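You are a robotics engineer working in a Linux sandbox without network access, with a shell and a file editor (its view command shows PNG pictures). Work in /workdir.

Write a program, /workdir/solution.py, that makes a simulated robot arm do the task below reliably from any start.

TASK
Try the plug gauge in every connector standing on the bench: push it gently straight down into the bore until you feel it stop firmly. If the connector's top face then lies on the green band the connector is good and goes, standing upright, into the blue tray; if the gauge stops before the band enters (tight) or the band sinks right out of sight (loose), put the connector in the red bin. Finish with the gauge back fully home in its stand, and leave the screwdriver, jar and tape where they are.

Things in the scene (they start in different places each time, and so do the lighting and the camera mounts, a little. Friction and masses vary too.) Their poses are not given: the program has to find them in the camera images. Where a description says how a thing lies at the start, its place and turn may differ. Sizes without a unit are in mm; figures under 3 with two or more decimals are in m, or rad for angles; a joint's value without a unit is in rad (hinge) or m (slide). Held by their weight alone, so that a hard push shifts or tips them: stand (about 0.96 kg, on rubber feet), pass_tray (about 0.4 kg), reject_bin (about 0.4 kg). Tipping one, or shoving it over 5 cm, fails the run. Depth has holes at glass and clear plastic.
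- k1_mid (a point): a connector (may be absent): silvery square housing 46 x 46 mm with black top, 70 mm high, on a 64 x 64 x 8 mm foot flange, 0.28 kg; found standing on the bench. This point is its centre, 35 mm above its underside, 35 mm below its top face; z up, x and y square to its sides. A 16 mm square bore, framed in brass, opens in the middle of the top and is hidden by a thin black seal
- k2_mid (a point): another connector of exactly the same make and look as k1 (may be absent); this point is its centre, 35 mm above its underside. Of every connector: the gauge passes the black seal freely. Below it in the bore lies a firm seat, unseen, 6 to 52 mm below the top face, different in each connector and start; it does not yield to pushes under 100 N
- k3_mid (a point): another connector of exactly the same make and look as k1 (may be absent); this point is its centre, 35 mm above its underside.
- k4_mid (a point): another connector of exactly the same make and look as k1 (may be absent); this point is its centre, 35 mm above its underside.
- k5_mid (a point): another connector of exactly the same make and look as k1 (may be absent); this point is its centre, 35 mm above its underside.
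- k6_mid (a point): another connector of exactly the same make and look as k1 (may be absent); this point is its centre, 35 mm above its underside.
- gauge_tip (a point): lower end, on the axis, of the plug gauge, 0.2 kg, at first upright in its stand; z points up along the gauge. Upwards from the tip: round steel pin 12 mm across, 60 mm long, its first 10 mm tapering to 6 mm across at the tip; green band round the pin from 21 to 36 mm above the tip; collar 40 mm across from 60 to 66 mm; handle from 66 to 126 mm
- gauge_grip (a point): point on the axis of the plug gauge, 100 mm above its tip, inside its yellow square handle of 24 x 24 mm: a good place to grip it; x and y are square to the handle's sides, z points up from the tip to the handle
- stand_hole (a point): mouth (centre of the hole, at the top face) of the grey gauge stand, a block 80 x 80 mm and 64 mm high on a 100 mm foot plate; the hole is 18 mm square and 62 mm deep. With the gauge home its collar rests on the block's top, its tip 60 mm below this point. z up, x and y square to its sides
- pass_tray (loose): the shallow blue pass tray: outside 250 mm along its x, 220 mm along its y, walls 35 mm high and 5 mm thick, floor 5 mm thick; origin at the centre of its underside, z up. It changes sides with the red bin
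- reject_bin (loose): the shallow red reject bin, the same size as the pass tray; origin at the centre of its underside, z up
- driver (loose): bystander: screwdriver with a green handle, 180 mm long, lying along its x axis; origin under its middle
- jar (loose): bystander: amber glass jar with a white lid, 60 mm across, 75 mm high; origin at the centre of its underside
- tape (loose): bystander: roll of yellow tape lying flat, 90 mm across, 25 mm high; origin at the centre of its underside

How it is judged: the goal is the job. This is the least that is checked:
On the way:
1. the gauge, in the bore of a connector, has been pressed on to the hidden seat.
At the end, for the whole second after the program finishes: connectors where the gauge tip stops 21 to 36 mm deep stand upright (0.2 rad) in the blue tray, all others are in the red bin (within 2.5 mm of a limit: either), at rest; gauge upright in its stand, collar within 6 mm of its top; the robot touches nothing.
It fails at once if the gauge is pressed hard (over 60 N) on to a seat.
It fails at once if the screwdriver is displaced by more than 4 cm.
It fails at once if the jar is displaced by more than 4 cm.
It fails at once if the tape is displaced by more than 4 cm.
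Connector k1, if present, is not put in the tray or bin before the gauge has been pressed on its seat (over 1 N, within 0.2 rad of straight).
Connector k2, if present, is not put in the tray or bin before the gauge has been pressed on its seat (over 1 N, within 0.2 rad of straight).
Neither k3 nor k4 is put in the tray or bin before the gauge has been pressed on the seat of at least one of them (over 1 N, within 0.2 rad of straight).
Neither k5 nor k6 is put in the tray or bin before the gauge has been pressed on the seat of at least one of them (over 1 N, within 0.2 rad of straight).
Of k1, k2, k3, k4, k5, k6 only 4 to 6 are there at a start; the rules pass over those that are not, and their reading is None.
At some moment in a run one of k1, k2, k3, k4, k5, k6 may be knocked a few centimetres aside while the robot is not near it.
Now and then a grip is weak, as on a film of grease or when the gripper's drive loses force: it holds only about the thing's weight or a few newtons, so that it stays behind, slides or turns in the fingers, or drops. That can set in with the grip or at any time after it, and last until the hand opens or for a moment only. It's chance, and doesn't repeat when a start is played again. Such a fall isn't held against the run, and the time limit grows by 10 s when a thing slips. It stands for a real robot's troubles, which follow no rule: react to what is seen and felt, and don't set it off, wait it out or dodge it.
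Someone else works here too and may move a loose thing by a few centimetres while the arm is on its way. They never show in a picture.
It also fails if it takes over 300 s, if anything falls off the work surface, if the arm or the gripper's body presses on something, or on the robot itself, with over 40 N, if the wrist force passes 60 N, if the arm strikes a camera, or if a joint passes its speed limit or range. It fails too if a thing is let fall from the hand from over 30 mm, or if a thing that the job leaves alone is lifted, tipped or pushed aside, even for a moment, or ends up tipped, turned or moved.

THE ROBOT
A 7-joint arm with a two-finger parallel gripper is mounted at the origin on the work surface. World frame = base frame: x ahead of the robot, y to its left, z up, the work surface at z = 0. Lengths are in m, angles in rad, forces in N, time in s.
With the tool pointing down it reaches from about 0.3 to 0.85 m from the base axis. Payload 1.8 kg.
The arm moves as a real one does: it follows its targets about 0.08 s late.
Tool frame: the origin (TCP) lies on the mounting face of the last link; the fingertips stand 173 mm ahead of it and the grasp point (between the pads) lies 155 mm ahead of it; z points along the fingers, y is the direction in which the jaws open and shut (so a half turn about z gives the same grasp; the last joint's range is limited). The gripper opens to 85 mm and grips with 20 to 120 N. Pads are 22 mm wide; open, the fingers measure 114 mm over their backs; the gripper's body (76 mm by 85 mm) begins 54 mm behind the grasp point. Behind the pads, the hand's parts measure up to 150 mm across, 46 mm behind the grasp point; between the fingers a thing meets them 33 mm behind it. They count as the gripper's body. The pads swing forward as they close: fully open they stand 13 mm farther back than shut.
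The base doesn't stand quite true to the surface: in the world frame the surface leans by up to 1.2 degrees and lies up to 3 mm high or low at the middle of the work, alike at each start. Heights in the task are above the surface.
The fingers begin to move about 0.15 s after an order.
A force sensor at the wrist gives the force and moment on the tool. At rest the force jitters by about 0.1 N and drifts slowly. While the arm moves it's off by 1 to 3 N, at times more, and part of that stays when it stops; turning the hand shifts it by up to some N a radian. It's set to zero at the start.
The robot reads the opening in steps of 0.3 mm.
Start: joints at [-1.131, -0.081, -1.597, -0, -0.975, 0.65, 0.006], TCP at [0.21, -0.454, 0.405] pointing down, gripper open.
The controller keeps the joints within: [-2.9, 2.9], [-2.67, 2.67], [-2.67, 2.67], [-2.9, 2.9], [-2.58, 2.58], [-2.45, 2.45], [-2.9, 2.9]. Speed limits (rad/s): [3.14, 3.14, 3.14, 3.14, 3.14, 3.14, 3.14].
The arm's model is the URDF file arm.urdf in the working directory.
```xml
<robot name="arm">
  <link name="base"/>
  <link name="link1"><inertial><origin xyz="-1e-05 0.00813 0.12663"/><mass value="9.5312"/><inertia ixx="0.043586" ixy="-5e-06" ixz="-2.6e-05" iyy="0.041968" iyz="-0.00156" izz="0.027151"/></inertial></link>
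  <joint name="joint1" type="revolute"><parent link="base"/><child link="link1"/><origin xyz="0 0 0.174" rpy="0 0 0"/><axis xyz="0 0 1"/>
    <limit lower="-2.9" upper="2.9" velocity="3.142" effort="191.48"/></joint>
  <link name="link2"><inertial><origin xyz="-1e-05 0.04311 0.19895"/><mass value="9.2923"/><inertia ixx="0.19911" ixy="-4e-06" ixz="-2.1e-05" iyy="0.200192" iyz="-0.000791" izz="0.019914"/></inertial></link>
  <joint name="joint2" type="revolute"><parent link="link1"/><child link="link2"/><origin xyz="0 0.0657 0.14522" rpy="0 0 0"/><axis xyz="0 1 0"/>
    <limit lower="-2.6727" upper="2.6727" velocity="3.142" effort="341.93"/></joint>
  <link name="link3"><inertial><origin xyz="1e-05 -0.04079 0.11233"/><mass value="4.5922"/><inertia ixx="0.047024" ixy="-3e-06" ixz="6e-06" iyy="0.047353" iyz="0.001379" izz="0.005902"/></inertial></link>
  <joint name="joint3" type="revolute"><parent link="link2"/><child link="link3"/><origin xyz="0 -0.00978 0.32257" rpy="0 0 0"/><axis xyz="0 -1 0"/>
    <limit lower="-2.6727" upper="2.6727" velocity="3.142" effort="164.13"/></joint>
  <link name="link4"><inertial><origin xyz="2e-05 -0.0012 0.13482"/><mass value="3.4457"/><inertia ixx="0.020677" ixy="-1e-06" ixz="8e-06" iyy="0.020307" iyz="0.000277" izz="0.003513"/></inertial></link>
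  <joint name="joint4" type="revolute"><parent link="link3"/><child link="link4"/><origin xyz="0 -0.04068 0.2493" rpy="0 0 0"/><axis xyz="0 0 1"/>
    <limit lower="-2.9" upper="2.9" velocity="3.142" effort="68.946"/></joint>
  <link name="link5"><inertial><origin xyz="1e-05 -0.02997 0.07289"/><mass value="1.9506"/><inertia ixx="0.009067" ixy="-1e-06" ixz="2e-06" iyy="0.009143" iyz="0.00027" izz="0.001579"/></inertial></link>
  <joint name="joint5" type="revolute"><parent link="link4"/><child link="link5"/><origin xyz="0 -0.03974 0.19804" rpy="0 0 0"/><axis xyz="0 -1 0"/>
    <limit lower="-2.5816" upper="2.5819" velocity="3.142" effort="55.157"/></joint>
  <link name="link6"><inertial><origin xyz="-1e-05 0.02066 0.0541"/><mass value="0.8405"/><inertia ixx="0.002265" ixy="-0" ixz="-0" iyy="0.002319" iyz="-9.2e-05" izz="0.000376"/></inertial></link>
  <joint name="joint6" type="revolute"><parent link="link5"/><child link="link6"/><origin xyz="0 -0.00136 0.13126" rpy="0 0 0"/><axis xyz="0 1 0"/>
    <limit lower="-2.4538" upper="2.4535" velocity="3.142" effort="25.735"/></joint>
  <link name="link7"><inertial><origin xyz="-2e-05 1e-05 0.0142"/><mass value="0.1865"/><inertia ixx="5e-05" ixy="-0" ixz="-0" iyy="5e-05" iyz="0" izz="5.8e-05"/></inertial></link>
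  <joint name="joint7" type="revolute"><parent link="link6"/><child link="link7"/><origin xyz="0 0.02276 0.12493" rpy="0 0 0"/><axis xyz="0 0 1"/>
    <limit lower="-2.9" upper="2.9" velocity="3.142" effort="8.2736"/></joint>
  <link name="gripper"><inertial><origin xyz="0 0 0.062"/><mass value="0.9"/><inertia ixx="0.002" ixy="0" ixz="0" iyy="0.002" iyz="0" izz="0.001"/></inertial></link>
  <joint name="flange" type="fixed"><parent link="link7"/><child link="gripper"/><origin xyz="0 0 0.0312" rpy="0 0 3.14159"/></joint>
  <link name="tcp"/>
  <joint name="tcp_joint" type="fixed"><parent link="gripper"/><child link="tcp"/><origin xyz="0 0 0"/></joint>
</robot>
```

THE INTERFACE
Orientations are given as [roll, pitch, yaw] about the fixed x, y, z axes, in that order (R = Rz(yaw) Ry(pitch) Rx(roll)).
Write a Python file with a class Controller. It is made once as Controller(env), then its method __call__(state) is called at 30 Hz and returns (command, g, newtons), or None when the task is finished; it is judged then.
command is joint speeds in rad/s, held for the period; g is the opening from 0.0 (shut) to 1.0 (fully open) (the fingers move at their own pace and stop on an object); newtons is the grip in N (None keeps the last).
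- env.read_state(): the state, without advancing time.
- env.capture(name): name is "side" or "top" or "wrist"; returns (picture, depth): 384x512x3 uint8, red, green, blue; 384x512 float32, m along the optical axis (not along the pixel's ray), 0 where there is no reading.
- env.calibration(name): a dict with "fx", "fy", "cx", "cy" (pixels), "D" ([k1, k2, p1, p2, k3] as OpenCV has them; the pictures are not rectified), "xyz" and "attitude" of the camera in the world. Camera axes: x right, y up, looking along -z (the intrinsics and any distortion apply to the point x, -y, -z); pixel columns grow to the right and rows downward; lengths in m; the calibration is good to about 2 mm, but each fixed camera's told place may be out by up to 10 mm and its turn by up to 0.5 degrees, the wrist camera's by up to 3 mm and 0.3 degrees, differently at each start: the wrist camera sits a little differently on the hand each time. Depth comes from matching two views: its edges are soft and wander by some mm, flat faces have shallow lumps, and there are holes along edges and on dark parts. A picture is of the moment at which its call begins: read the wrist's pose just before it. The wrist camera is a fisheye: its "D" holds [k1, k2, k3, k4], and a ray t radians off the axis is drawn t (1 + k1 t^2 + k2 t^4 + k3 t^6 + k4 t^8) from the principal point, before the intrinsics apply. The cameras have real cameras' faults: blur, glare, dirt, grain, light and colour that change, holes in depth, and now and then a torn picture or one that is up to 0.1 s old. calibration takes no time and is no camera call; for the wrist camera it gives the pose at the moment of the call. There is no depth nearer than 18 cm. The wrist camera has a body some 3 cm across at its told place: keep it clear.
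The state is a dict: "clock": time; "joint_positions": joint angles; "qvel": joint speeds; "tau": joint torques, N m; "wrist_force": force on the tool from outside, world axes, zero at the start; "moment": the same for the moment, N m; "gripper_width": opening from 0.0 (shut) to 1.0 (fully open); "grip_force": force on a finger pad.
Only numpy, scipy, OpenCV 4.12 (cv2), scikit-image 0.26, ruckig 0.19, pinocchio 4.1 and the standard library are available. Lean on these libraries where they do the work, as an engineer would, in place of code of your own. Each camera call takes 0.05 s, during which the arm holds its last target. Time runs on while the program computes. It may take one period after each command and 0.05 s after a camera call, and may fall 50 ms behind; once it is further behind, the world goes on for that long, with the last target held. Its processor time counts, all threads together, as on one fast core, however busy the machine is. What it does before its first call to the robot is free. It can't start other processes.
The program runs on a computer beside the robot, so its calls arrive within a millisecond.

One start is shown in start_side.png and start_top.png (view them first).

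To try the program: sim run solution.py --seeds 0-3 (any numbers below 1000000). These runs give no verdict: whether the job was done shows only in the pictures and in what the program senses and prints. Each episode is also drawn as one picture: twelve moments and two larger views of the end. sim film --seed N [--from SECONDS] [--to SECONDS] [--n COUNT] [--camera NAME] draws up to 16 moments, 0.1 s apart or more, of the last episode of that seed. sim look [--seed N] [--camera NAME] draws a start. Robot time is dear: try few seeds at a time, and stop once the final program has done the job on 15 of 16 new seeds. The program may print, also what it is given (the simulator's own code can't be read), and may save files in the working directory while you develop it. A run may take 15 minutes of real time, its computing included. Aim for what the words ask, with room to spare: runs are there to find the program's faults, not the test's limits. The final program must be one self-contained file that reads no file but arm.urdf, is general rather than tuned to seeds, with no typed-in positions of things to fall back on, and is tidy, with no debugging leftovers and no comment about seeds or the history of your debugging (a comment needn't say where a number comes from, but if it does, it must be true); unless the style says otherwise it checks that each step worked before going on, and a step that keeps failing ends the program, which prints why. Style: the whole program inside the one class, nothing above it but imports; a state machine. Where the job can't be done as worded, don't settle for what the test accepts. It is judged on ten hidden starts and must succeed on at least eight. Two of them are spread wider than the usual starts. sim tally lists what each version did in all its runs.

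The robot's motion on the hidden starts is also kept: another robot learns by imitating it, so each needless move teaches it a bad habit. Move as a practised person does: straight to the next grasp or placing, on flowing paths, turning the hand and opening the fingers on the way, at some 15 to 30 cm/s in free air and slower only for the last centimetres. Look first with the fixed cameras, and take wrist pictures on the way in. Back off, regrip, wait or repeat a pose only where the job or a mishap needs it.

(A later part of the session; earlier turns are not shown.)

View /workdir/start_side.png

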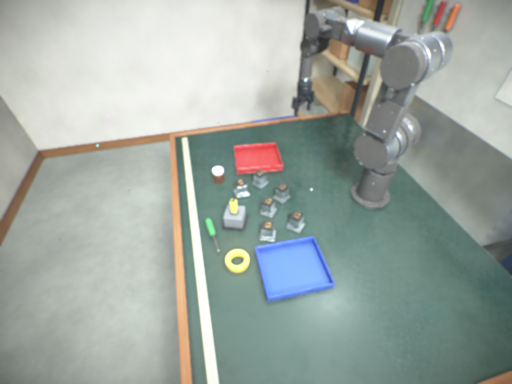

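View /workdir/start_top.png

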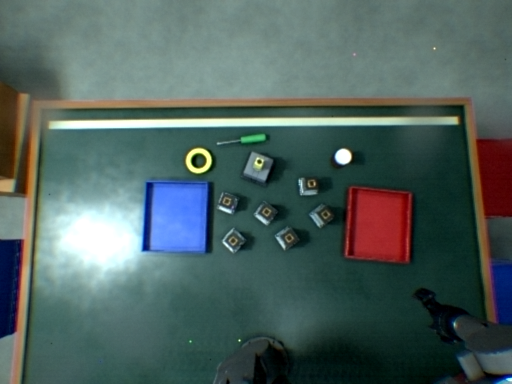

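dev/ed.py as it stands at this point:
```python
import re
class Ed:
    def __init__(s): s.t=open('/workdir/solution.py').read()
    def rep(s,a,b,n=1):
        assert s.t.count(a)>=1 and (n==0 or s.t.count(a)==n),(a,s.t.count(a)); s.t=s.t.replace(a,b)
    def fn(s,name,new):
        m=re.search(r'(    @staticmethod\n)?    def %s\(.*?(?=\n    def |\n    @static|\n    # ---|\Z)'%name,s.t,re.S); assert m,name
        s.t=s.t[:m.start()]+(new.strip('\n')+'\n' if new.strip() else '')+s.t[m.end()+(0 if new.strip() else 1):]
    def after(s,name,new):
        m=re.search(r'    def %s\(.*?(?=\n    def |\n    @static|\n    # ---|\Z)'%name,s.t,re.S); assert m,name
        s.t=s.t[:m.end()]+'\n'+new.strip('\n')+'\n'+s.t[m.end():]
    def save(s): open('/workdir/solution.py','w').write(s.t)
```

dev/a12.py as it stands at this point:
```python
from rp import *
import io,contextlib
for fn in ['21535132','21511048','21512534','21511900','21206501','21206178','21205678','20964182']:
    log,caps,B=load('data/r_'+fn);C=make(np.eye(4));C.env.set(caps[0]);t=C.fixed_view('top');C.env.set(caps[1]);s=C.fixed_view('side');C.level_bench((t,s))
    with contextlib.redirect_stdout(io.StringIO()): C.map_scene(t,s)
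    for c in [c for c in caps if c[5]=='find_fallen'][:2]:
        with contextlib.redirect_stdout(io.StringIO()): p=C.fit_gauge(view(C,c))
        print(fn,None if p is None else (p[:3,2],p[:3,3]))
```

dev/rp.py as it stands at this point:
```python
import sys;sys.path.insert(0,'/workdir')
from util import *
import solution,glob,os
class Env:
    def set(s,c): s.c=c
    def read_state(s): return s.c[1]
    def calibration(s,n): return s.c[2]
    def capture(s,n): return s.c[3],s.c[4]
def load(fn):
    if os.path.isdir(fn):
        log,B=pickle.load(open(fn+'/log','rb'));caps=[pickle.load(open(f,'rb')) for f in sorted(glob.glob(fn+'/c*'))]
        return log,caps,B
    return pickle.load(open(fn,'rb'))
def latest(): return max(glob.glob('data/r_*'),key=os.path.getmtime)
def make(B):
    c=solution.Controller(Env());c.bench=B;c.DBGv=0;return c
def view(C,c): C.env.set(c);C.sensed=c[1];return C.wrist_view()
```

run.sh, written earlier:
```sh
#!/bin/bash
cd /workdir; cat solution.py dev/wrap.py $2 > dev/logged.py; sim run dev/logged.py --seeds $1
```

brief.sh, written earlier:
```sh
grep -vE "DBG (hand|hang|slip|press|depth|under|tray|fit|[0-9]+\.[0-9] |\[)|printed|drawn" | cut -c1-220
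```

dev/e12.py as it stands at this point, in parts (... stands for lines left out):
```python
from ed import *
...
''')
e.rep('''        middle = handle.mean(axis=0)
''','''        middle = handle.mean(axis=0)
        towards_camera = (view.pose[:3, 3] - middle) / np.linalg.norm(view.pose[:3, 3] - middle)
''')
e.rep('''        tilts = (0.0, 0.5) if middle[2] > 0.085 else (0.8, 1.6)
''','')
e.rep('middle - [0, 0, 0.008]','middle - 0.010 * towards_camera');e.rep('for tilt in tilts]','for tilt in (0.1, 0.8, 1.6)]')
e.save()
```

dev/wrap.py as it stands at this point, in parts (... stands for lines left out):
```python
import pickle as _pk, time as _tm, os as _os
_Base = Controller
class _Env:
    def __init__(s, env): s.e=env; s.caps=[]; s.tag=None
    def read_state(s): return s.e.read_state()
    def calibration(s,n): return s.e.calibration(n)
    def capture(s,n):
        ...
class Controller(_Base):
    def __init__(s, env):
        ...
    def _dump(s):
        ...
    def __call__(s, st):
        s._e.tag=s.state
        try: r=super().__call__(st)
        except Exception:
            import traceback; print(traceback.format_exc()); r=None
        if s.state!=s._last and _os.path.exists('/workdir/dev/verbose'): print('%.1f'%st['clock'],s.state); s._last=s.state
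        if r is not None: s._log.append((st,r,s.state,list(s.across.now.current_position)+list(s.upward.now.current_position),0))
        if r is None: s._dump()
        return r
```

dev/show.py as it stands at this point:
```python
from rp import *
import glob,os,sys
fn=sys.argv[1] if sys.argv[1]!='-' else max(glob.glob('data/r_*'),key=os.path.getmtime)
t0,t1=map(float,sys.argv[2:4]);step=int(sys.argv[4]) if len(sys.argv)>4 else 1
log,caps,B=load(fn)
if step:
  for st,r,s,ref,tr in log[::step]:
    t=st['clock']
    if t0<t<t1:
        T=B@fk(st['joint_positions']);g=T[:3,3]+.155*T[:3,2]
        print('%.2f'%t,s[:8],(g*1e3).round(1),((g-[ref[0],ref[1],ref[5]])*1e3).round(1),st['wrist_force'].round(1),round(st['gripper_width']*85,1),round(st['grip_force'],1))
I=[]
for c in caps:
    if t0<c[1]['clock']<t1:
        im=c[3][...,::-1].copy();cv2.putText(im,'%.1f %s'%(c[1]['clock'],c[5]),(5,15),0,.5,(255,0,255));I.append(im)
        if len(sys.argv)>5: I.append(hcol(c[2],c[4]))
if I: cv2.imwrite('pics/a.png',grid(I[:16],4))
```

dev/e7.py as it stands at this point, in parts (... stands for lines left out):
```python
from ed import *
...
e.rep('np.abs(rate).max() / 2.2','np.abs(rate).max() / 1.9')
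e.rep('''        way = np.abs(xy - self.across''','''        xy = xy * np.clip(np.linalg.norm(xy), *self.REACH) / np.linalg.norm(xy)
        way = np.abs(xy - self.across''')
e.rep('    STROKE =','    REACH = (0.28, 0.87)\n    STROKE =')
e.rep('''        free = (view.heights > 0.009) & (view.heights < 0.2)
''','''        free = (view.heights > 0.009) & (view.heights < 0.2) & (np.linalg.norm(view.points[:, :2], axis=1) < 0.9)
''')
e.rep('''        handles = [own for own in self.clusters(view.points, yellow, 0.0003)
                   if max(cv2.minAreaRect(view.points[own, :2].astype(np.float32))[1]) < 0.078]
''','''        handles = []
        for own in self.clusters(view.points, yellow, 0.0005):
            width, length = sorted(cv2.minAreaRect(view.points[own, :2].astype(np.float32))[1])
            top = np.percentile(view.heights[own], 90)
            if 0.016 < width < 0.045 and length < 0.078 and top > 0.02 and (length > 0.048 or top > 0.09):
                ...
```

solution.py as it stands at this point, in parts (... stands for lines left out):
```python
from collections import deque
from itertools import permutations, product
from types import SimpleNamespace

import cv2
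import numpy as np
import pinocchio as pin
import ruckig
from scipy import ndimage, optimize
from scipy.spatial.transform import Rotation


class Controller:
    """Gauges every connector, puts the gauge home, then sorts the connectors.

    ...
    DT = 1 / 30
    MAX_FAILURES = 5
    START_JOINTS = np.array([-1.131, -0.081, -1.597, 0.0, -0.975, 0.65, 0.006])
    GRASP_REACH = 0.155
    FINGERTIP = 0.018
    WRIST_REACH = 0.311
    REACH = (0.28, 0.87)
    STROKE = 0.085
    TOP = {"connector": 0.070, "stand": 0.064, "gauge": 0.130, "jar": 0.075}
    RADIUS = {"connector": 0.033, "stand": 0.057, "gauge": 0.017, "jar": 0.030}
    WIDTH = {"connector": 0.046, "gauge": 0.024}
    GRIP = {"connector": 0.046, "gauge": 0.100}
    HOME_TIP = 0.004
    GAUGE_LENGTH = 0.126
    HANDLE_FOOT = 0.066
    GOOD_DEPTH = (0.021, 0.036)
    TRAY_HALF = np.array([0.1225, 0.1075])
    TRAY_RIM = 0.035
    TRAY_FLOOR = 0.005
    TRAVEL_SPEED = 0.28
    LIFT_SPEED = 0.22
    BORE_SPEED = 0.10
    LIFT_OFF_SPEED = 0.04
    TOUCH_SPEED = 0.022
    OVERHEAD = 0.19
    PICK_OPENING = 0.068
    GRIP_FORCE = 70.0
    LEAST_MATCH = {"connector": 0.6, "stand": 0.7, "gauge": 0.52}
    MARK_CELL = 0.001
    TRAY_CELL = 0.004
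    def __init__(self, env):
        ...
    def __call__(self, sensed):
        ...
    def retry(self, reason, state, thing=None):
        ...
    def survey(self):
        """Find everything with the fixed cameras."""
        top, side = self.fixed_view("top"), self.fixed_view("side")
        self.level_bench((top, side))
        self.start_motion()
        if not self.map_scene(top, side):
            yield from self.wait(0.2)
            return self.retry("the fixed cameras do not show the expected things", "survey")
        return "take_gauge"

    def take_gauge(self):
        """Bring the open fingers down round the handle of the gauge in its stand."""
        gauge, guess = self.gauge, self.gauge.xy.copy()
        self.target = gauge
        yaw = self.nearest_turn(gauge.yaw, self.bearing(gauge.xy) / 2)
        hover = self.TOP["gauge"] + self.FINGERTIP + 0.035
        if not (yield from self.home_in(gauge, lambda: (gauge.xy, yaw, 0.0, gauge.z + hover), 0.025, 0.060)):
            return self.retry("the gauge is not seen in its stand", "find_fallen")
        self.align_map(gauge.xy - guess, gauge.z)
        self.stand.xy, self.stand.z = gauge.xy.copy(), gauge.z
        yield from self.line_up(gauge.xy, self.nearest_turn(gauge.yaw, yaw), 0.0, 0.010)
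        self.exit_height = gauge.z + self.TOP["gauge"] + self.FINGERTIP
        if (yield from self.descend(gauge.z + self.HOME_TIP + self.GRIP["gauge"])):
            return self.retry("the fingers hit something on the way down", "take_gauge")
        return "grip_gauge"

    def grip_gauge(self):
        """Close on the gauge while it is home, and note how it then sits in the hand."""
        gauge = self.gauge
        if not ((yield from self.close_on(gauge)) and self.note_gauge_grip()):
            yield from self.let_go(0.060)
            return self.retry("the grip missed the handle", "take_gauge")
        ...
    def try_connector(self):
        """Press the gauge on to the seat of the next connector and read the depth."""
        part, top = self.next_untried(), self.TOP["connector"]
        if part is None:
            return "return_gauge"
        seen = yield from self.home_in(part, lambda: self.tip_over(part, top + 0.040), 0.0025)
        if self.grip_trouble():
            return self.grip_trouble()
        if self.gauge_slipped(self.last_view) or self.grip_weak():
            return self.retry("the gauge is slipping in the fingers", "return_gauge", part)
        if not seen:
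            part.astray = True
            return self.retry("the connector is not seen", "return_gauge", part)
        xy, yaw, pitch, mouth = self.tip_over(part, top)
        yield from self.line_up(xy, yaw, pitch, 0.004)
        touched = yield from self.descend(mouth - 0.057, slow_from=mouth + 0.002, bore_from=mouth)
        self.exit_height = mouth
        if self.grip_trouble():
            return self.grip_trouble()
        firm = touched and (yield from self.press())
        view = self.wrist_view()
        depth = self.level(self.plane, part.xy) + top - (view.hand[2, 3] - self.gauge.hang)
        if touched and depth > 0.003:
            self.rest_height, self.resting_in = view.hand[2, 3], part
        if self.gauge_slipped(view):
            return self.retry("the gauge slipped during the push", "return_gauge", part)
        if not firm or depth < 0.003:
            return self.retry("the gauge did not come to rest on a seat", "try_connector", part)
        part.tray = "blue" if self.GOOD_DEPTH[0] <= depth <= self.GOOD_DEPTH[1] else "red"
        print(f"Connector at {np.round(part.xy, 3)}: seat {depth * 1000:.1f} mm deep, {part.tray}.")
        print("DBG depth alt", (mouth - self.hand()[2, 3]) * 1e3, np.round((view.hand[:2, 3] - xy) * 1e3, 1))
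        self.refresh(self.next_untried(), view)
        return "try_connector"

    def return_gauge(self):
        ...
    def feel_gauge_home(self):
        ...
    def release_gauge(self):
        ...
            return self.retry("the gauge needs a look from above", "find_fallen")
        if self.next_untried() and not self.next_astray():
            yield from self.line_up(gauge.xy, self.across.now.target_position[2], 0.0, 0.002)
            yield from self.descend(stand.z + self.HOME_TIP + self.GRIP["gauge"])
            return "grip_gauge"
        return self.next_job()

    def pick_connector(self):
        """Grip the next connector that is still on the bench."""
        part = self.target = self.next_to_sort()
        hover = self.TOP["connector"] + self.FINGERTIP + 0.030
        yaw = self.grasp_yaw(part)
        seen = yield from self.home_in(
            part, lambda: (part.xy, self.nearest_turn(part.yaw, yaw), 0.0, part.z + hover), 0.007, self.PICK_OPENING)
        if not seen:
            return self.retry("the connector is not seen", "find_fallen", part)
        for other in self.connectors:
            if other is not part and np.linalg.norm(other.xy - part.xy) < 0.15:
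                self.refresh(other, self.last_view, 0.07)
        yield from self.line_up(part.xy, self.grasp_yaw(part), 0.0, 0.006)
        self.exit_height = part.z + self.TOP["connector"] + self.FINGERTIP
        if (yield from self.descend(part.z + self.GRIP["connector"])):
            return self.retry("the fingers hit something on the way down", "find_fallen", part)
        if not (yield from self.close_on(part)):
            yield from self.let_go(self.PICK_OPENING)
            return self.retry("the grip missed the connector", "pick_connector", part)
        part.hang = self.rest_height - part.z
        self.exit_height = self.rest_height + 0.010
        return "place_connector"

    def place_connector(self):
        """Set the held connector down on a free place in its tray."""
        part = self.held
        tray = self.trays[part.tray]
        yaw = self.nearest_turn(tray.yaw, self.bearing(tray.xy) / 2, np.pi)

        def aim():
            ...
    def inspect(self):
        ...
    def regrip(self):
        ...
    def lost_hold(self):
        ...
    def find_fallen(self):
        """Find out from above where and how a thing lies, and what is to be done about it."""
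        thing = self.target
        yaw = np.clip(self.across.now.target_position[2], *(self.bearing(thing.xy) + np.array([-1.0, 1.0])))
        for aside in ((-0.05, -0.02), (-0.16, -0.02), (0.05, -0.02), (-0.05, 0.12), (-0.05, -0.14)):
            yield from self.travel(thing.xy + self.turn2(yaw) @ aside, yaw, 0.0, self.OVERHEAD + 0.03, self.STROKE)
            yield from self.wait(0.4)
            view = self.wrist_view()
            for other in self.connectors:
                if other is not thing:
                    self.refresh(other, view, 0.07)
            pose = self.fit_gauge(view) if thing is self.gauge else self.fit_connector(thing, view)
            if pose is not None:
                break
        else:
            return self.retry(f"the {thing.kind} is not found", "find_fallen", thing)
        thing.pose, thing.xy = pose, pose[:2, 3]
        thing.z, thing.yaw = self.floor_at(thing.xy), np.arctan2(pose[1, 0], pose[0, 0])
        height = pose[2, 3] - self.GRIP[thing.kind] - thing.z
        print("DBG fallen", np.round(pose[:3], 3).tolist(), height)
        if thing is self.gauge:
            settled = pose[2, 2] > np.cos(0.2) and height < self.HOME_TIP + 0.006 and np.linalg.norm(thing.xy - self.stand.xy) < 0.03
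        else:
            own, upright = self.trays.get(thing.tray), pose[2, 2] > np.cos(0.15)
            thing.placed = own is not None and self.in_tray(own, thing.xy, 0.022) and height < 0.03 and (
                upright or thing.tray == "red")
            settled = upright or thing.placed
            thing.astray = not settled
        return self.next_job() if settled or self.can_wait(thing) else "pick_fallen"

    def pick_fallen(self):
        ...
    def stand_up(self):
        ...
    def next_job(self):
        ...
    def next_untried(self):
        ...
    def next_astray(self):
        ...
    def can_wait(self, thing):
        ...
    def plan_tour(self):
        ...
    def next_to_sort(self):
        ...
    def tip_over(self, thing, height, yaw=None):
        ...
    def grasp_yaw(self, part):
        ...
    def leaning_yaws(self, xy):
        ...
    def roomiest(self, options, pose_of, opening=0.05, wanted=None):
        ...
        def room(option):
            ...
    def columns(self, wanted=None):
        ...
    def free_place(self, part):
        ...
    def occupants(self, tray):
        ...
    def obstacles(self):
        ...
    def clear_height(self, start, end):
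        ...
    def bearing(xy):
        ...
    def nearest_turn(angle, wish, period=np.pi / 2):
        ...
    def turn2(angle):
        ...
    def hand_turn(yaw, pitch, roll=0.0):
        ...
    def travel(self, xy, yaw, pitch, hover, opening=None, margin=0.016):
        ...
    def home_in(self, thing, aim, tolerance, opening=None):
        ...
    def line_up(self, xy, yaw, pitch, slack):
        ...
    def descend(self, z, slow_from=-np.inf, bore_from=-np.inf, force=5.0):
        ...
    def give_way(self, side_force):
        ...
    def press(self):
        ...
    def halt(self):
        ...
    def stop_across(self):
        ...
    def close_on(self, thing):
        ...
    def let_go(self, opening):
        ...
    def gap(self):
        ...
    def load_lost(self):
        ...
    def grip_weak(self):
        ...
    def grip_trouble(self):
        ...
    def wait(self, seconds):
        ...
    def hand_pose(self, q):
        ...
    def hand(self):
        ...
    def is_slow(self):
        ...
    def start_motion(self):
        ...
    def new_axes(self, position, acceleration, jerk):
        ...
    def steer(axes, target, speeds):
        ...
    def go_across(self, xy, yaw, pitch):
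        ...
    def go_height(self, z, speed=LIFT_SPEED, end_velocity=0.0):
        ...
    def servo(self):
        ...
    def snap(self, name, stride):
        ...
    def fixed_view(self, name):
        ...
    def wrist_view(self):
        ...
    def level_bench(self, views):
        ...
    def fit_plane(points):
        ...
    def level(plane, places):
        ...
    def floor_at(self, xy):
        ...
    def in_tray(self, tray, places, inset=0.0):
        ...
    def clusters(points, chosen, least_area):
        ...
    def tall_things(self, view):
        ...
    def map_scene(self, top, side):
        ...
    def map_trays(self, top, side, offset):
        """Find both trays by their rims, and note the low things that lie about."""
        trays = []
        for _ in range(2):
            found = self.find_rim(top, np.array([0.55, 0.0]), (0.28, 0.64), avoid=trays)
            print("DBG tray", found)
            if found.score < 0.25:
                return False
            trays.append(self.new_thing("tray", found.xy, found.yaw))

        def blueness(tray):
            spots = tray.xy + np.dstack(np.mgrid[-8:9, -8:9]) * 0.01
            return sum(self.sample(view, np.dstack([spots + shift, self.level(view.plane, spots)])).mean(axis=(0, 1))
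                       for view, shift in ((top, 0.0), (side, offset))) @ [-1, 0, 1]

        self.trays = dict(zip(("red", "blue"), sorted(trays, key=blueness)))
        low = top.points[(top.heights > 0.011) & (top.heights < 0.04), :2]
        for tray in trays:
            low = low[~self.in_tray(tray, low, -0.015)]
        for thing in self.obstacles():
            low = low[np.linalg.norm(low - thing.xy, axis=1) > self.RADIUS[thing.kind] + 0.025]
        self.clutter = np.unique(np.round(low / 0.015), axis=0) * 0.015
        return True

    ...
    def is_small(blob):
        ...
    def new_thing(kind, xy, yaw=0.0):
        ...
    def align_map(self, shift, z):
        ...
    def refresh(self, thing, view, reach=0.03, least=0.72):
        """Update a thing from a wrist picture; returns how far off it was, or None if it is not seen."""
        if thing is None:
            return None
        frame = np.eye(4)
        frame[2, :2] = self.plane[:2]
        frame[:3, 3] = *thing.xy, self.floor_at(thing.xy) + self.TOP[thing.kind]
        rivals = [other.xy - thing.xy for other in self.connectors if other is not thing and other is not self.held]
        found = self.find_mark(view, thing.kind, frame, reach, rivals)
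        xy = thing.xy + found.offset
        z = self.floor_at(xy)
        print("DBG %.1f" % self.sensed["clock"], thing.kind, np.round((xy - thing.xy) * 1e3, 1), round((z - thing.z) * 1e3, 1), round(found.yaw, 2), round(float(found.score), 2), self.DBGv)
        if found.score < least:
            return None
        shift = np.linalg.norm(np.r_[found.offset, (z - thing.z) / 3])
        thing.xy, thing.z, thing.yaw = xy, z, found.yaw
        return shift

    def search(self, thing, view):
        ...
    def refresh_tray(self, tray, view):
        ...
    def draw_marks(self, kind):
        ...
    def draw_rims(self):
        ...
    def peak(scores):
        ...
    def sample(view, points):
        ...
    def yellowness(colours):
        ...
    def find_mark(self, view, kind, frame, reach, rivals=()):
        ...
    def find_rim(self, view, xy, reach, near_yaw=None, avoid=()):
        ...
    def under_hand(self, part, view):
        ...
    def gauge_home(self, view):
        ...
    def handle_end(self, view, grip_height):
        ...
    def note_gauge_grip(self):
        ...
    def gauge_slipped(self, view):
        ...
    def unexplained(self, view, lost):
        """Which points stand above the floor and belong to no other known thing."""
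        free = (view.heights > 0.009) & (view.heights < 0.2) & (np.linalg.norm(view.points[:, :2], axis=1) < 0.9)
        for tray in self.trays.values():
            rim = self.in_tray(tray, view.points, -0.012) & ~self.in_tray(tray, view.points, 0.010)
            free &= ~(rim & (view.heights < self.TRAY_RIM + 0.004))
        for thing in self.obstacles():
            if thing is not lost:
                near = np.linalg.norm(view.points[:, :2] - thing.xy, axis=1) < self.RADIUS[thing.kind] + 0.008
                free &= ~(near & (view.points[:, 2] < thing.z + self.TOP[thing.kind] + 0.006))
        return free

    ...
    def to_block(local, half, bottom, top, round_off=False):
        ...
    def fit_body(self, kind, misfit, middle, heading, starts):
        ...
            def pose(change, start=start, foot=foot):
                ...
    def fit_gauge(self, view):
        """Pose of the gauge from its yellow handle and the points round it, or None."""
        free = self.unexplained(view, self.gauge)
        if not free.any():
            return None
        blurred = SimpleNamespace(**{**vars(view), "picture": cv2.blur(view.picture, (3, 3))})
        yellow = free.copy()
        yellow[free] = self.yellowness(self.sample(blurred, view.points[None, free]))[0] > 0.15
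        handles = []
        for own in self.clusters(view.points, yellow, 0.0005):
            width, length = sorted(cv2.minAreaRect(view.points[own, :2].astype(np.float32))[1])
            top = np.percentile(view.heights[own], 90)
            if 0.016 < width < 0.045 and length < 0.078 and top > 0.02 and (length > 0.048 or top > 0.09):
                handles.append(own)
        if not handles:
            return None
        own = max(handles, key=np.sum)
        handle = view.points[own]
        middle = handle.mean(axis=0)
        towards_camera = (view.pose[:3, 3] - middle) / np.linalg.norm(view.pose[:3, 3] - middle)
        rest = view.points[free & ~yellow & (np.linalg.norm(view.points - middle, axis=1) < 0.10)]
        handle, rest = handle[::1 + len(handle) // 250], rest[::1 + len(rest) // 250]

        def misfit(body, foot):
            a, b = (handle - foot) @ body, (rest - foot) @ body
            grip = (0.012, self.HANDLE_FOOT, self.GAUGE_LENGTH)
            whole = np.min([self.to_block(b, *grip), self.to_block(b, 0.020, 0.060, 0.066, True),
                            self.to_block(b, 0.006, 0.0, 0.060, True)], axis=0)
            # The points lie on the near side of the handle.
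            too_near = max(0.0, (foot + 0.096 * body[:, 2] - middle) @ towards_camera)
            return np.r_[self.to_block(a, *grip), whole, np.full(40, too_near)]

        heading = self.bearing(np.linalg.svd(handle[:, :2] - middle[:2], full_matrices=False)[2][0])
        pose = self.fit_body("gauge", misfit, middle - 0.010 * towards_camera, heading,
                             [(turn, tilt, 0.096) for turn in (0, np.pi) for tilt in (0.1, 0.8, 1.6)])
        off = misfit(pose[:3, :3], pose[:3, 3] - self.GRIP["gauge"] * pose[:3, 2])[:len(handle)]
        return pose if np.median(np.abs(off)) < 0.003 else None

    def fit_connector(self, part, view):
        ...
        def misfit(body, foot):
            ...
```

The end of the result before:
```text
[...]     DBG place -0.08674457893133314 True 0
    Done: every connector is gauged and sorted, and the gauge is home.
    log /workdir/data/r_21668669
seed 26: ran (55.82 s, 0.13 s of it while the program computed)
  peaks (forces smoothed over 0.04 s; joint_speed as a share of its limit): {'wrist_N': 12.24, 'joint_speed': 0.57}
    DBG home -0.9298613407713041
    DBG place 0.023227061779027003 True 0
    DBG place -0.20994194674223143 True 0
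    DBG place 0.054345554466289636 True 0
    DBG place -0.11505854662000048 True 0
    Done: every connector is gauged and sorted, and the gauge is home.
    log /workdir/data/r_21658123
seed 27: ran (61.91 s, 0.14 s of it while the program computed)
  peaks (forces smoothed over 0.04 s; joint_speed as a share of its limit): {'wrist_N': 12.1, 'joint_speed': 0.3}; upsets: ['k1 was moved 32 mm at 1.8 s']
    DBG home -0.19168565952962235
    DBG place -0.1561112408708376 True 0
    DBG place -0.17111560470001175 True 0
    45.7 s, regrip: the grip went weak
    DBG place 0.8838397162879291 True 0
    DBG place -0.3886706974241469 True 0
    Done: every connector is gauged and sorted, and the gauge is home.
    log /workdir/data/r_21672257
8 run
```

```bash
cd /workdir; cat > dev/e13.py <<'E'
from ed import *
e=Ed()
e.rep('''        for thing in self.obstacles():
            if thing is not lost:''','''        if len(self.clutter):
            low = free & (view.heights < 0.03)
            free[low] = spatial.KDTree(self.clutter).query(view.points[low, :2])[0] > 0.014
        for thing in self.obstacles():
            if thing is not lost:''')
e.rep('import ndimage, optimize','import ndimage, optimize, spatial')
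e.rep('handles.append(own)','handles.append((view.points[own], length))')
e.rep('''        own = max(handles, key=np.sum)
        handle = view.points[own]
''','''        handle, length = min(handles, key=lambda found: np.linalg.norm(found[0][:, :2].mean(axis=0) - self.gauge.xy))
''')
e.rep('''        pose = self.fit_body("gauge"''','''        tilts = (0.1,) if length < 0.042 else (0.1, 0.8, 1.6)
        pose = self.fit_body("gauge"''')
e.rep('for tilt in (0.1, 0.8, 1.6)]','for tilt in tilts]')
e.save()
E
python dev/e13.py; python dev/a12.py; awk '/^seed 21:/,/^seed 22/' out1.txt | grep -B8 -A3 "place -4.2"; awk '/^seed 20:/,/^seed 21/' out1.txt | grep -B5 "place 2.3";grep -B14 "True [12]" out1.txt | cut -c1-100; python - <<'E'
import sys;sys.path.insert(0,'/workdir/dev')
from rp import *
I=[]
for fn in ['21615799','21632897','21665239']:
    log,caps,B=load('data/r_'+fn);I.append([c for c in caps if c[5]=='place_connector'][-1 if fn!='21615799' else -2][3][...,::-1])
cv2.imwrite('pics/a.png',cv2.resize(np.hstack(I),None,fx=1.3,fy=1.3))
E
python dev/show.py data/r_21615799 50 56 0; python dev/show.py data/r_21615799 50 56 4 | awk '{print $1,$2,$(NF-1),$NF}' | tr '\n' ';'
```

```text
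21535132 (array([-0.9862,  0.0236, -0.164 ]), array([0.6686, 0.0654, 0.0812]))
21535132 (array([-0.9748,  0.1622, -0.1534]), array([0.6654, 0.0713, 0.0803]))
21511048 (array([-0.014 ,  0.0318,  0.9994]), array([0.5359, 0.2449, 0.1316]))
21512534 (array([-0.1191, -0.3078,  0.944 ]), array([0.5555, 0.0037, 0.1367]))
21511900 (array([-0.1859, -0.0381,  0.9818]), array([ 0.4935, -0.0063,  0.1287]))
21206501 (array([-0.9596, -0.2518, -0.1257]), array([0.5403, 0.096 , 0.0181]))
21206501 (array([-0.0319, -0.0038,  0.9995]), array([0.7079, 0.0606, 0.11  ]))
21206178 (array([ 0.0678,  0.9915, -0.1115]), array([0.7274, 0.1895, 0.0157]))
21206178 (array([0.0392, 0.0084, 0.9992]), array([ 0.6953, -0.0136,  0.1052]))
21205678 (array([-0.8305, -0.543 , -0.1242]), array([ 0.4907, -0.2178,  0.0084]))
21205678 (array([-0.1373, -0.1063,  0.9848]), array([ 0.6405, -0.0422,  0.1118]))
20964182 None
20964182 None
    DBG 40.3 connector [-0.7 -0.3] -0.2 0.13 0.88 [ 0.016  0.035 -0.045]
    DBG 44.4 tray [ 1.1 -3.4] 3.1 0.24
    DBG under [-0.2  0.4] 0.92
    DBG place -0.46145466476131547 True 0
    DBG 47.8 connector [ 2.9 -0.7] -4.0 0.11 0.89 [ 0.016  0.006 -0.083]
    DBG 51.5 tray [-0.   0.1] 3.1 0.35
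    DBG 51.5 connector [-0.8  0.5] -0.1 1.52 0.89 [-0.019  0.029 -0.06 ]
    DBG under [-6.3  0.6] 0.93
    DBG place -4.203274209401038 False 0
    DBG under [-3.3 -0. ] 0.88
    Done: every connector is gauged and sorted, and the gauge is home.
    log /workdir/data/r_21615799
    DBG under [1.3 0.7] 0.92
    DBG place -0.009727556028009399 True 0
    DBG 34.8 connector [-1.9 -0.3] -0.3 1.0 0.92 [ 0.035 -0.034 -0.044]
    DBG 39.5 tray [-1.   2.7] 3.09 0.13
    DBG under [0.9 0.6] 0.92
    DBG place 2.391769392513371 True 0
    DBG 76.8 connector [ -7. -16.] -0.2 1.4 0.32 [-0.036 -0.036 -0.058]
    DBG 76.8 connector [-35.8 -51.8] -0.3 1.43 0.5 [-0.036 -0.036 -0.058]
    DBG 76.9 connector [12.1 -1.4] -0.1 1.49 0.32 [-0.028 -0.031 -0.038]
    DBG 76.9 connector [-35.9 -51.8] -0.2 1.43 0.54 [-0.028 -0.031 -0.038]
    DBG 77.7 connector [-11.4  12.5] -0.3 0.01 0.28 [-0.056  0.009  0.001]
    DBG 77.7 connector [-36.8 -51.4] -0.4 1.4 0.81 [-0.056  0.009  0.001]
    DBG 78.5 connector [ 0.5 -0.1] -0.1 1.39 0.88 [-0.037 -0.026 -0.072]
    DBG 83.7 tray [ 0.4 -1.2] 3.08 0.21
    DBG 83.7 connector [ 0.3 -1.7] -1.6 1.52 0.8 [ 0.    -0.025 -0.055]
    DBG 83.7 connector [ 2.6 -3.3] -1.5 1.52 0.78 [ 0.    -0.025 -0.055]
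    DBG 83.7 connector [ 0.3 -1.6] -1.6 1.52 0.87 [ 0.    -0.025 -0.055]
    DBG 83.7 connector [-3.2 -4.1] -1.5 1.45 0.44 [ 0.    -0.025 -0.055]
    DBG 83.7 connector [11.7 35.7] -1.4 1.43 0.45 [ 0.    -0.025 -0.055]
    DBG under [0.8 0.6] 0.9
    DBG place 1.117933137940237 True 1
--
    DBG 58.2 connector [2.5 5.8] 0.8 1.11 0.34 [-0.021 -0.051 -0.066]
    DBG 58.2 connector [ 12.3 -55. ] 0.3 1.46 0.9 [-0.021 -0.051 -0.066]
    DBG 59.0 connector [-0.   0.8] 0.5 1.46 0.9 [ 0.016 -0.036  0.001]
    DBG 63.4 tray [-2.4  0.1] 3.08 0.12
    DBG under [-0.5 -1.8] 0.94
    DBG place 0.2112752052221903 True 0
    DBG 66.4 connector [ 3.3 -0.7] 0.6 1.15 0.9 [ 0.005  0.006 -0.054]
    DBG 71.0 tray [-0.3  1. ] 0.05 0.3
    DBG 71.0 connector [-2.7 17. ] 1.0 0.08 0.34 [ 0.006  0.044 -0.039]
    DBG 71.0 connector [ 92.7 -52.3] -4.7 0.76 0.37 [ 0.006  0.044 -0.039]
    DBG 71.0 connector [-2.4  4.5] 0.9 0.07 0.66 [ 0.006  0.044 -0.039]
    DBG 71.0 connector [-0.4 -0.9] 0.5 0.05 0.59 [ 0.006  0.044 -0.039]
    DBG 71.0 connector [-0.4 -0.9] 0.5 0.05 0.59 [ 0.006  0.044 -0.039]
    DBG under [-1.5 -1.7] 0.93
    DBG place 0.07902426022754483 True 2
50.12 place_co 45.1 74.1;50.26 place_co 45.1 74.1;50.39 place_co 45.1 74.1;50.52 place_co 45.1 74.1;50.66 place_co 45.1 74.1;50.79 place_co 45.1 74.1;50.92 place_co 45.1 74.1;51.06 place_co 45.1 74.1;51.19 place_co 45.1 74.1;51.33 place_co 45.1 74.1;51.46 place_co 45.1 74.1;51.64 place_co 45.1 74.1;51.77 place_co 45.1 74.1;51.91 place_co 45.1 74.1;52.04 place_co 45.1 74.1;52.17 place_co 45.1 74.1;52.31 place_co 45.1 74.1;52.44 place_co 45.1 74.1;52.58 place_co 45.1 74.1;52.71 place_co 45.1 74.1;52.84 place_co 45.1 74.1;52.98 place_co 45.1 74.1;53.11 place_co 45.1 74.1;53.24 place_co 45.1 74.1;53.38 place_co 45.1 74.1;53.51 place_co 45.1 74.1;53.64 place_co 45.1 74.1;53.77 place_co 45.1 74.1;53.91 place_co 45.1 74.1;54.04 place_co 45.1 74.1;54.17 place_co 45.1 74.1;54.31 place_co 45.1 74.1;54.44 place_co 45.1 74.1;54.58 place_co 45.1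 74.1;54.71 place_co 45.1 74.1;54.84 place_co 45.1 74.1;54.98 place_co 45.1 74.1;55.11 place_co 45.1 74.1;55.24 place_co 45.1 74.1;55.38 place_co 45.1 74.1;55.51 place_co 45.1 74.1;55.64 place_co 45.1 74.1;55.77 place_co 45.1 74.1;55.91 place_co 45.1 74.1;
```

```bash
cd /workdir; python - <<'E'
import sys;sys.path.insert(0,'/workdir/dev')
from rp import *
I=[]
for fn,ts in [('21632897',[76.8,83.7]),('21665239',[71.0]),('20964182',[24.1])]:
    log,caps,B=load('data/r_'+fn)
    for t in ts:
        c=min(caps,key=lambda c:abs(c[1]['clock']-t));I.append(c[3][...,::-1])
cv2.imwrite('pics/a.png',cv2.resize(grid(I,2),None,fx=1.7,fy=1.7))
log,caps,B=load('data/r_20964182');C=make(np.eye(4));C.env.set(caps[0]);t=C.fixed_view('top');C.env.set(caps[1]);s=C.fixed_view('side');C.level_bench((t,s));C.map_scene(t,s)
v=view(C,[c for c in caps if c[5]=='find_fallen'][0]);free=C.unexplained(v,C.gauge)
b=solution.SimpleNamespace(**{**vars(v),'picture':cv2.blur(v.picture,(3,3))});y=C.yellowness(C.sample(b,v.points[None,free]))[0];p=v.points[free]
k=(p[:,2]>.09);print(k.sum(),np.percentile(y[k],[10,30,50,70,90]));ye=free.copy();ye[free]=y>.15
for o in C.clusters(v.points,ye,.0001): print(o.sum(),cv2.minAreaRect(v.points[o,:2].astype('f4')),len(np.unique((v.points[o,:2]/.005).astype(int),axis=0))*25)
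E
```

View /workdir/pics/a.png

```text
DBG white [ 0.   -0.11  0.   -0.02  1.82]
DBG tray namespace(xy=array([0.5642, 0.4202]), yaw=np.float64(3.08614517468145), score=np.float32(0.5722904))
DBG tray namespace(xy=array([ 0.4655, -0.4418]), yaw=np.float64(-0.0007801085266514172), score=np.float32(0.5410723))
81 [-0.0093  0.0625  0.1714  0.2538  0.3494]
44 ((0.6702980399131775, 0.07147381454706192), (0.0239799153059721, 0.021194176748394966), 79.69851684570312) 575
```

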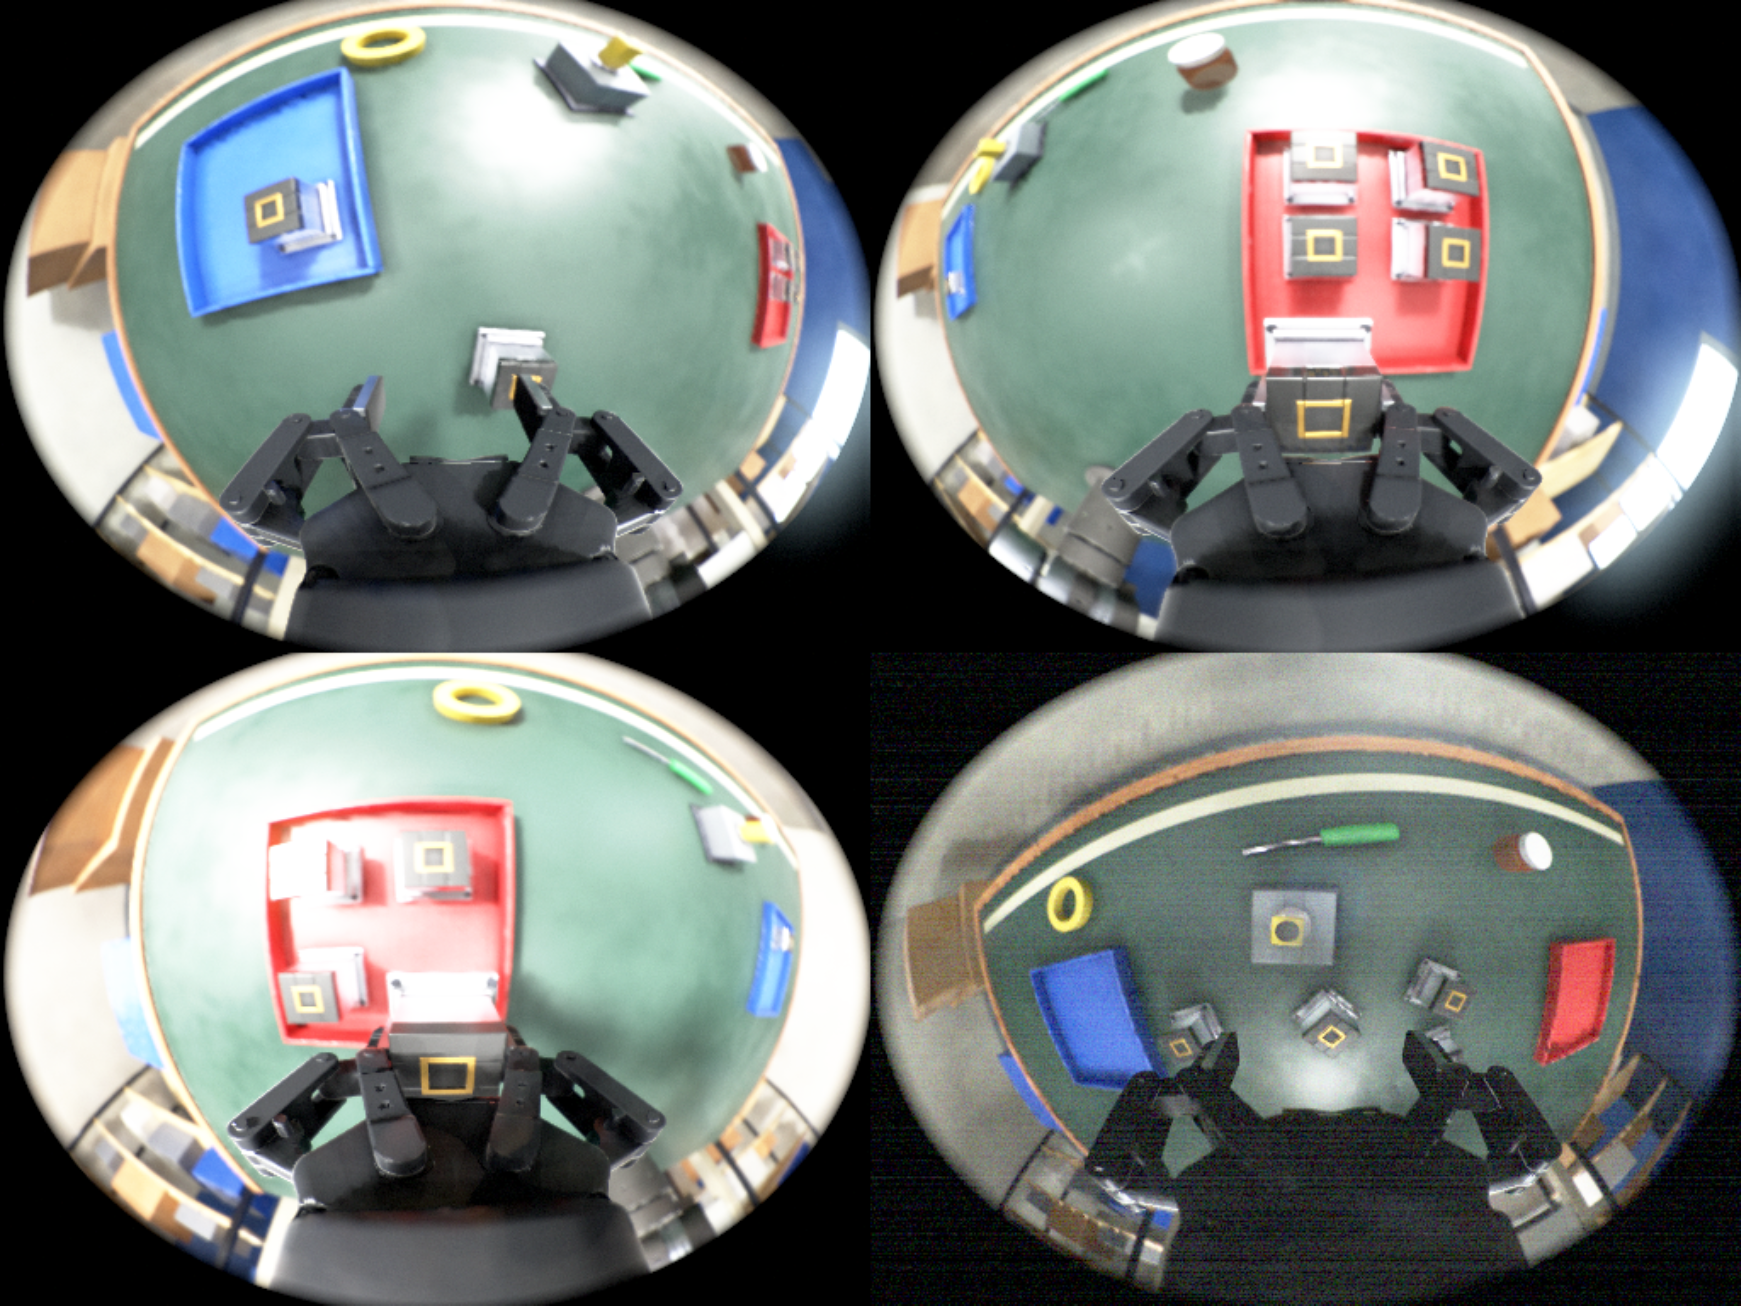

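```bash
cd /workdir; cat > dev/e14.py <<'E'
from ed import *
e=Ed()
e.rep('''        thing.xy, thing.z, thing.yaw = xy, z, found.yaw
        return shift''','''        thing.xy, thing.yaw = xy, found.yaw
        if thing.tray is None:  # A gauged connector keeps the height that was measured at rest.
            thing.z = z
        return shift''')
e.rep('''        depth = self.level(self.plane, part.xy) + top - (view.hand[2, 3] - self.gauge.hang)
''','''        part.z = self.floor_at(part.xy)
        depth = part.z + top - (view.hand[2, 3] - self.gauge.hang)
''')
e.rep('yellow, 0.0005)','yellow, 0.0003)')
e.rep('''            for other in self.connectors:
                if other is not thing:
                    self.refresh(other, view, 0.07)
''','''            for other in self.connectors:
                if other is not thing:
                    self.refresh(other, view, 0.07)
            if thing is self.gauge and self.handle_over_stand(view):
                thing.xy, thing.z = self.stand.xy.copy(), self.stand.z
                return self.next_job()
''')
e.after('unexplained','''
    def handle_over_stand(self, view):
        """Whether the depth picture shows the end of the handle where it is when the gauge is home."""
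        heights = view.heights[np.linalg.norm(view.points[:, :2] - self.stand.xy, axis=1) < 0.009]
        return len(heights) > 10 and abs(np.percentile(heights, 75) - self.TOP["gauge"]) < 0.004
''')
e.save()
E
python dev/e14.py; python - <<'E'
import sys;sys.path.insert(0,'/workdir/dev')
from rp import *
import io,contextlib
for fn,t in [('21130908',10.75),('20911247',12.55)]:
    log,caps,B=load('data/r_'+fn);C=make(B)
    v=view(C,[c for c in caps if c[5]=='grip_gauge' or c[5]=='take_gauge'][2]);hang=v.hand[2,3]-C.level(C.plane,v.hand[:2,3])-.004
    c=min(caps,key=lambda c:abs(c[1]['clock']-t));v=view(C,c);print('reading with the tip on the top face, mm:',c[1]['clock'],(C.level(C.plane,v.hand[:2,3])+.07-v.hand[2,3]+hang)*1e3)
E
cat > dev/drop_d.py <<'E'
_B2=Controller
class Controller(_B2):
    _n=0;_k=0;_done=None
    def survey(s):
        r=yield from super().survey()
        s._rng=np.random.default_rng(int(s.connectors[0].xy[0]*1e6));s._done=set();s._d=.1
        for i,p in enumerate(s.connectors): p.tray='blue' if s._rng.random()<.6 else 'red'
        return 'pick_connector'
    def __call__(s,st):
        r=super().__call__(st)
        if r and s.state=='place_connector' and s.held is not None and s.rest_height is None and id(s.held) not in s._done and len(s._done)<3:
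            if np.linalg.norm(s.hand()[:2,3]-s.trays[s.held.tray].xy)<s._d+.1:
                s._done.add(id(s.held));s._k=7;s._d=s._rng.uniform(0,.25);print('DROP',s.held.tray,st['clock'])
        if r and s._k: s._k-=1;r=(r[0],.6,r[2])
        return r
E
dev/run.sh 0-3 dev/drop_d.py > out1.txt;  sh dev/brief.sh < out1.txt | grep -v "white\|DBG place"
```

```text
reading with the tip on the top face, mm: 10.825 1.123287055469671
reading with the tip on the top face, mm: 12.6417 1.136067885870895
seed 0: ran (77.85 s, 0.95 s of it while the program computed)
  peaks (forces smoothed over 0.04 s; joint_speed as a share of its limit): {'wrist_N': 10.61, 'joint_speed': 0.56}; upsets: ['k2 knocked at 52.8 s']
    DROP red 6.0917
    7.0 s, lost_hold: the connector slid out of the fingers
    DBG fallen [[0.858, -0.513, 0.001, 0.537], [0.513, 0.858, -0.002, 0.416], [-0.0, 0.003, 1.0, 0.052]] -6.892903901227921e-05
    DROP red 11.5583
    12.4 s, lost_hold: the connector slid out of the fingers
    DBG fallen [[0.068, -0.998, -0.003, 0.521], [0.998, 0.068, 0.0, 0.217], [0.0, -0.003, 1.0, 0.046]] -0.00020325345597388715
    DROP blue 25.3083
    26.2 s, lost_hold: the connector slid out of the fingers
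    DBG fallen [[0.183, 0.881, 0.436, 0.591], [-0.34, 0.473, -0.813, -0.268], [-0.922, 0.0, 0.386, 0.05]] 0.0012639285284798897
    48.2 s, regrip: the grip went weak
    DBG fallen [[-0.041, 0.956, 0.289, 0.611], [0.138, 0.292, -0.946, -0.268], [-0.99, 0.001, -0.144, 0.029]] -0.01986297314060915
    66.7 s, stand_up: the connector was stood up, so it needs a look
    DBG fallen [[0.115, -0.993, 0.001, 0.58], [0.993, 0.115, 0.011, -0.2], [-0.011, 0.0, 1.0, 0.048]] 0.0001987775351279912
    Done: every connector is gauged and sorted, and the gauge is home.
    log /workdir/data/r_21808066
seed 1: ran (66.43 s, 0.63 s of it while the program computed)
  peaks (forces smoothed over 0.04 s; joint_speed as a share of its limit): {'wrist_N': 11.53, 'joint_speed': 0.57}; upsets: ['k4 knocked at 47.3 s']
    DROP blue 6.9667
    7.8 s, lost_hold: the connector slid out of the fingers
    DBG fallen [[-0.099, -0.772, 0.628, 0.433], [-0.107, 0.635, 0.765, 0.434], [-0.989, 0.009, -0.145, 0.034]] -0.019627430537404032
    20.8 s, stand_up: the connector was stood up, so it needs a look
    DBG fallen [[0.441, -0.897, -0.015, 0.42], [0.897, 0.441, 0.005, -0.072], [0.002, -0.015, 1.0, 0.05]] 0.00042249263855895745
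    DROP blue 35.3833
    36.2 s, lost_hold: the connector slid out of the fingers
    DBG fallen [[0.987, 0.159, -0.002, 0.544], [-0.159, 0.987, -0.004, 0.207], [0.002, 0.004, 1.0, 0.049]] 0.0001246525865724532
    DROP blue 40.9083
    41.8 s, lost_hold: the connector slid out of the fingers
    DBG fallen [[-0.419, 0.908, -0.005, 0.443], [-0.908, -0.419, -0.011, 0.183], [-0.012, 0.0, 1.0, 0.048]] 0.00013719732856789547
    Done: every connector is gauged and sorted, and the gauge is home.
    log /workdir/data/r_21800127
seed 2: ran (63.56 s, 0.61 s of it while the program computed)
  peaks (forces smoothed over 0.04 s; joint_speed as a share of its limit): {'wrist_N': 16.53, 'joint_speed': 0.5}; upsets: ['k1 was moved 19 mm at 29.8 s', 'k6 knocked at 58.8 s']
    DROP red 5.4333
    6.3 s, lost_hold: the connector slid out of the fingers
    DBG fallen [[0.458, -0.889, -0.009, 0.491], [0.889, 0.458, 0.005, -0.134], [-0.0, -0.01, 1.0, 0.049]] -0.0001417938083494363
    DROP red 16.7333
    17.6 s, lost_hold: the connector slid out of the fingers
    DBG fallen [[-0.828, -0.561, 0.002, 0.575], [0.561, -0.828, 0.003, -0.119], [-0.0, 0.004, 1.0, 0.048]] -0.00023972391428651613
    DROP blue 29.9167
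    30.8 s, lost_hold: the connector slid out of the fingers
    DBG fallen [[0.014, 1.0, 0.0, 0.518], [-1.0, 0.014, -0.0, 0.309], [-0.0, -0.0, 1.0, 0.047]] -0.0003297658738368554
    Done: every connector is gauged and sorted, and the gauge is home.
    log /workdir/data/r_21798233
seed 3: ran (111.22 s, 1.35 s of it while the program computed)
  peaks (forces smoothed over 0.04 s; joint_speed as a share of its limit): {'wrist_N': 14.9, 'joint_speed': 0.53}; upsets: ['k1 was moved 25 mm at 0.8 s', 'k6 knocked at 36.8 s']
    DROP blue 6.5083
    7.4 s, lost_hold: the connector slid out of the fingers
    DBG fallen [[-0.091, 0.835, 0.543, 0.619], [0.148, 0.55, -0.822, 0.254], [-0.985, 0.006, -0.173, 0.022]] -0.019176297496608777
    DROP blue 12.8167
    13.7 s, lost_hold: the connector slid out of the fingers
    DBG fallen [[-0.119, 0.669, 0.733, 0.709], [0.107, 0.743, -0.661, 0.136], [-0.987, 0.0, -0.16, 0.02]] -0.01930451282952954
    18.9 s, regrip: the grip went weak
    DROP blue 20.6417
    21.5 s, lost_hold: the connector slid out of the fingers
    DBG fallen [[0.12, 0.642, -0.757, 0.524], [0.109, -0.767, -0.633, 0.144], [-0.987, -0.007, -0.162, 0.021]] -0.019182755562646828
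    DBG fallen [[-0.077, 0.857, 0.509, 0.62], [0.128, 0.515, -0.848, 0.263], [-0.989, 0.0, -0.15, 0.022]] -0.019823546234321306
    53.3 s, stand_up: the connector was stood up, so it needs a look
    DBG fallen [[0.895, -0.447, -0.005, 0.46], [0.447, 0.895, 0.001, 0.243], [0.004, -0.003, 1.0, 0.042]] 0.0002466320353234925
    DBG fallen [[0.125, 0.609, -0.783, 0.525], [0.107, -0.793, -0.6, 0.144], [-0.986, -0.009, -0.164, 0.022]] -0.019440998175161914
    75.9 s, stand_up: the connector was stood up, so it needs a look
    DBG fallen [[-0.951, 0.309, -0.002, 0.542], [-0.309, -0.951, -0.012, 0.117], [-0.006, -0.011, 1.0, 0.041]] 0.0004529434638664096
    DBG fallen [[-0.137, 0.606, 0.783, 0.689], [0.105, 0.795, -0.597, 0.204], [-0.985, -0.0, -0.173, 0.023]] -0.019179941878883056
    99.8 s, stand_up: the connector was stood up, so it needs a look
    DBG fallen [[-0.463, -0.886, -0.007, 0.666], [0.886, -0.463, -0.004, 0.113], [-0.0, -0.008, 1.0, 0.041]] 0.00016055084506032356
    Done: every connector is gauged and sorted, and the gauge is home.
    log /workdir/data/r_21834988
4 run
```

```bash
cd /workdir; cat > dev/top.py <<'E'
_B2=Controller
class Controller(_B2):
    def try_connector(s):
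        for part,top in [(s.connectors[0],.07),(s.connectors[1],.07),(s.connectors[2],.07),(s.stand,.064)]:
            yield from s.home_in(part, lambda: s.tip_over(part, top + 0.040), 0.0025)
            xy,yaw,pitch,mouth=s.tip_over(part,top)
            yield from s.line_up(xy+s.turn2(part.yaw)@[.016,0],yaw,pitch,.001)
            yield from s.descend(mouth-.01,slow_from=mouth+.006)
            z1=s.hand()[2,3];yield from s.press()
            v=s.wrist_view();print('TOP',part.kind,round((s.floor_at(part.xy)+top-v.hand[2,3]+s.gauge.hang)*1e3,2),round((z1-v.hand[2,3])*1e3,2));s.exit_height=mouth
        return None
E
dev/run.sh 4-5 dev/top.py | grep -E "^seed|TOP|press"
```

```text
seed 4: ran (18.38 s, 0.13 s of it while the program computed)
    DBG press [-1.1  0.5  8.4]
    TOP connector 0.48 0.01
    DBG press [-1.2  0.2  8. ]
    TOP connector 0.6 -0.04
    DBG press [-1.1 -0.6  7.2]
    TOP connector 0.5 -0.07
    DBG press [-1.   0.1  6.2]
    TOP stand 0.06 0.01
seed 5: ran (18.4 s, 0.13 s of it while the program computed)
    DBG press [-1.   0.   7.9]
    TOP connector 0.93 -0.01
    DBG press [-1.4 -0.2  9.7]
    TOP connector 1.03 0.03
    DBG press [-1.5  0.  10.2]
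    TOP connector 1.01 0.07
    DBG press [-1.4  0.   6.5]
    TOP stand 0.57 -0.06
seed 4 drawn, picture: /workdir/pics/film_53_4.png
seed 5 drawn, picture: /workdir/pics/film_53_5.png
```

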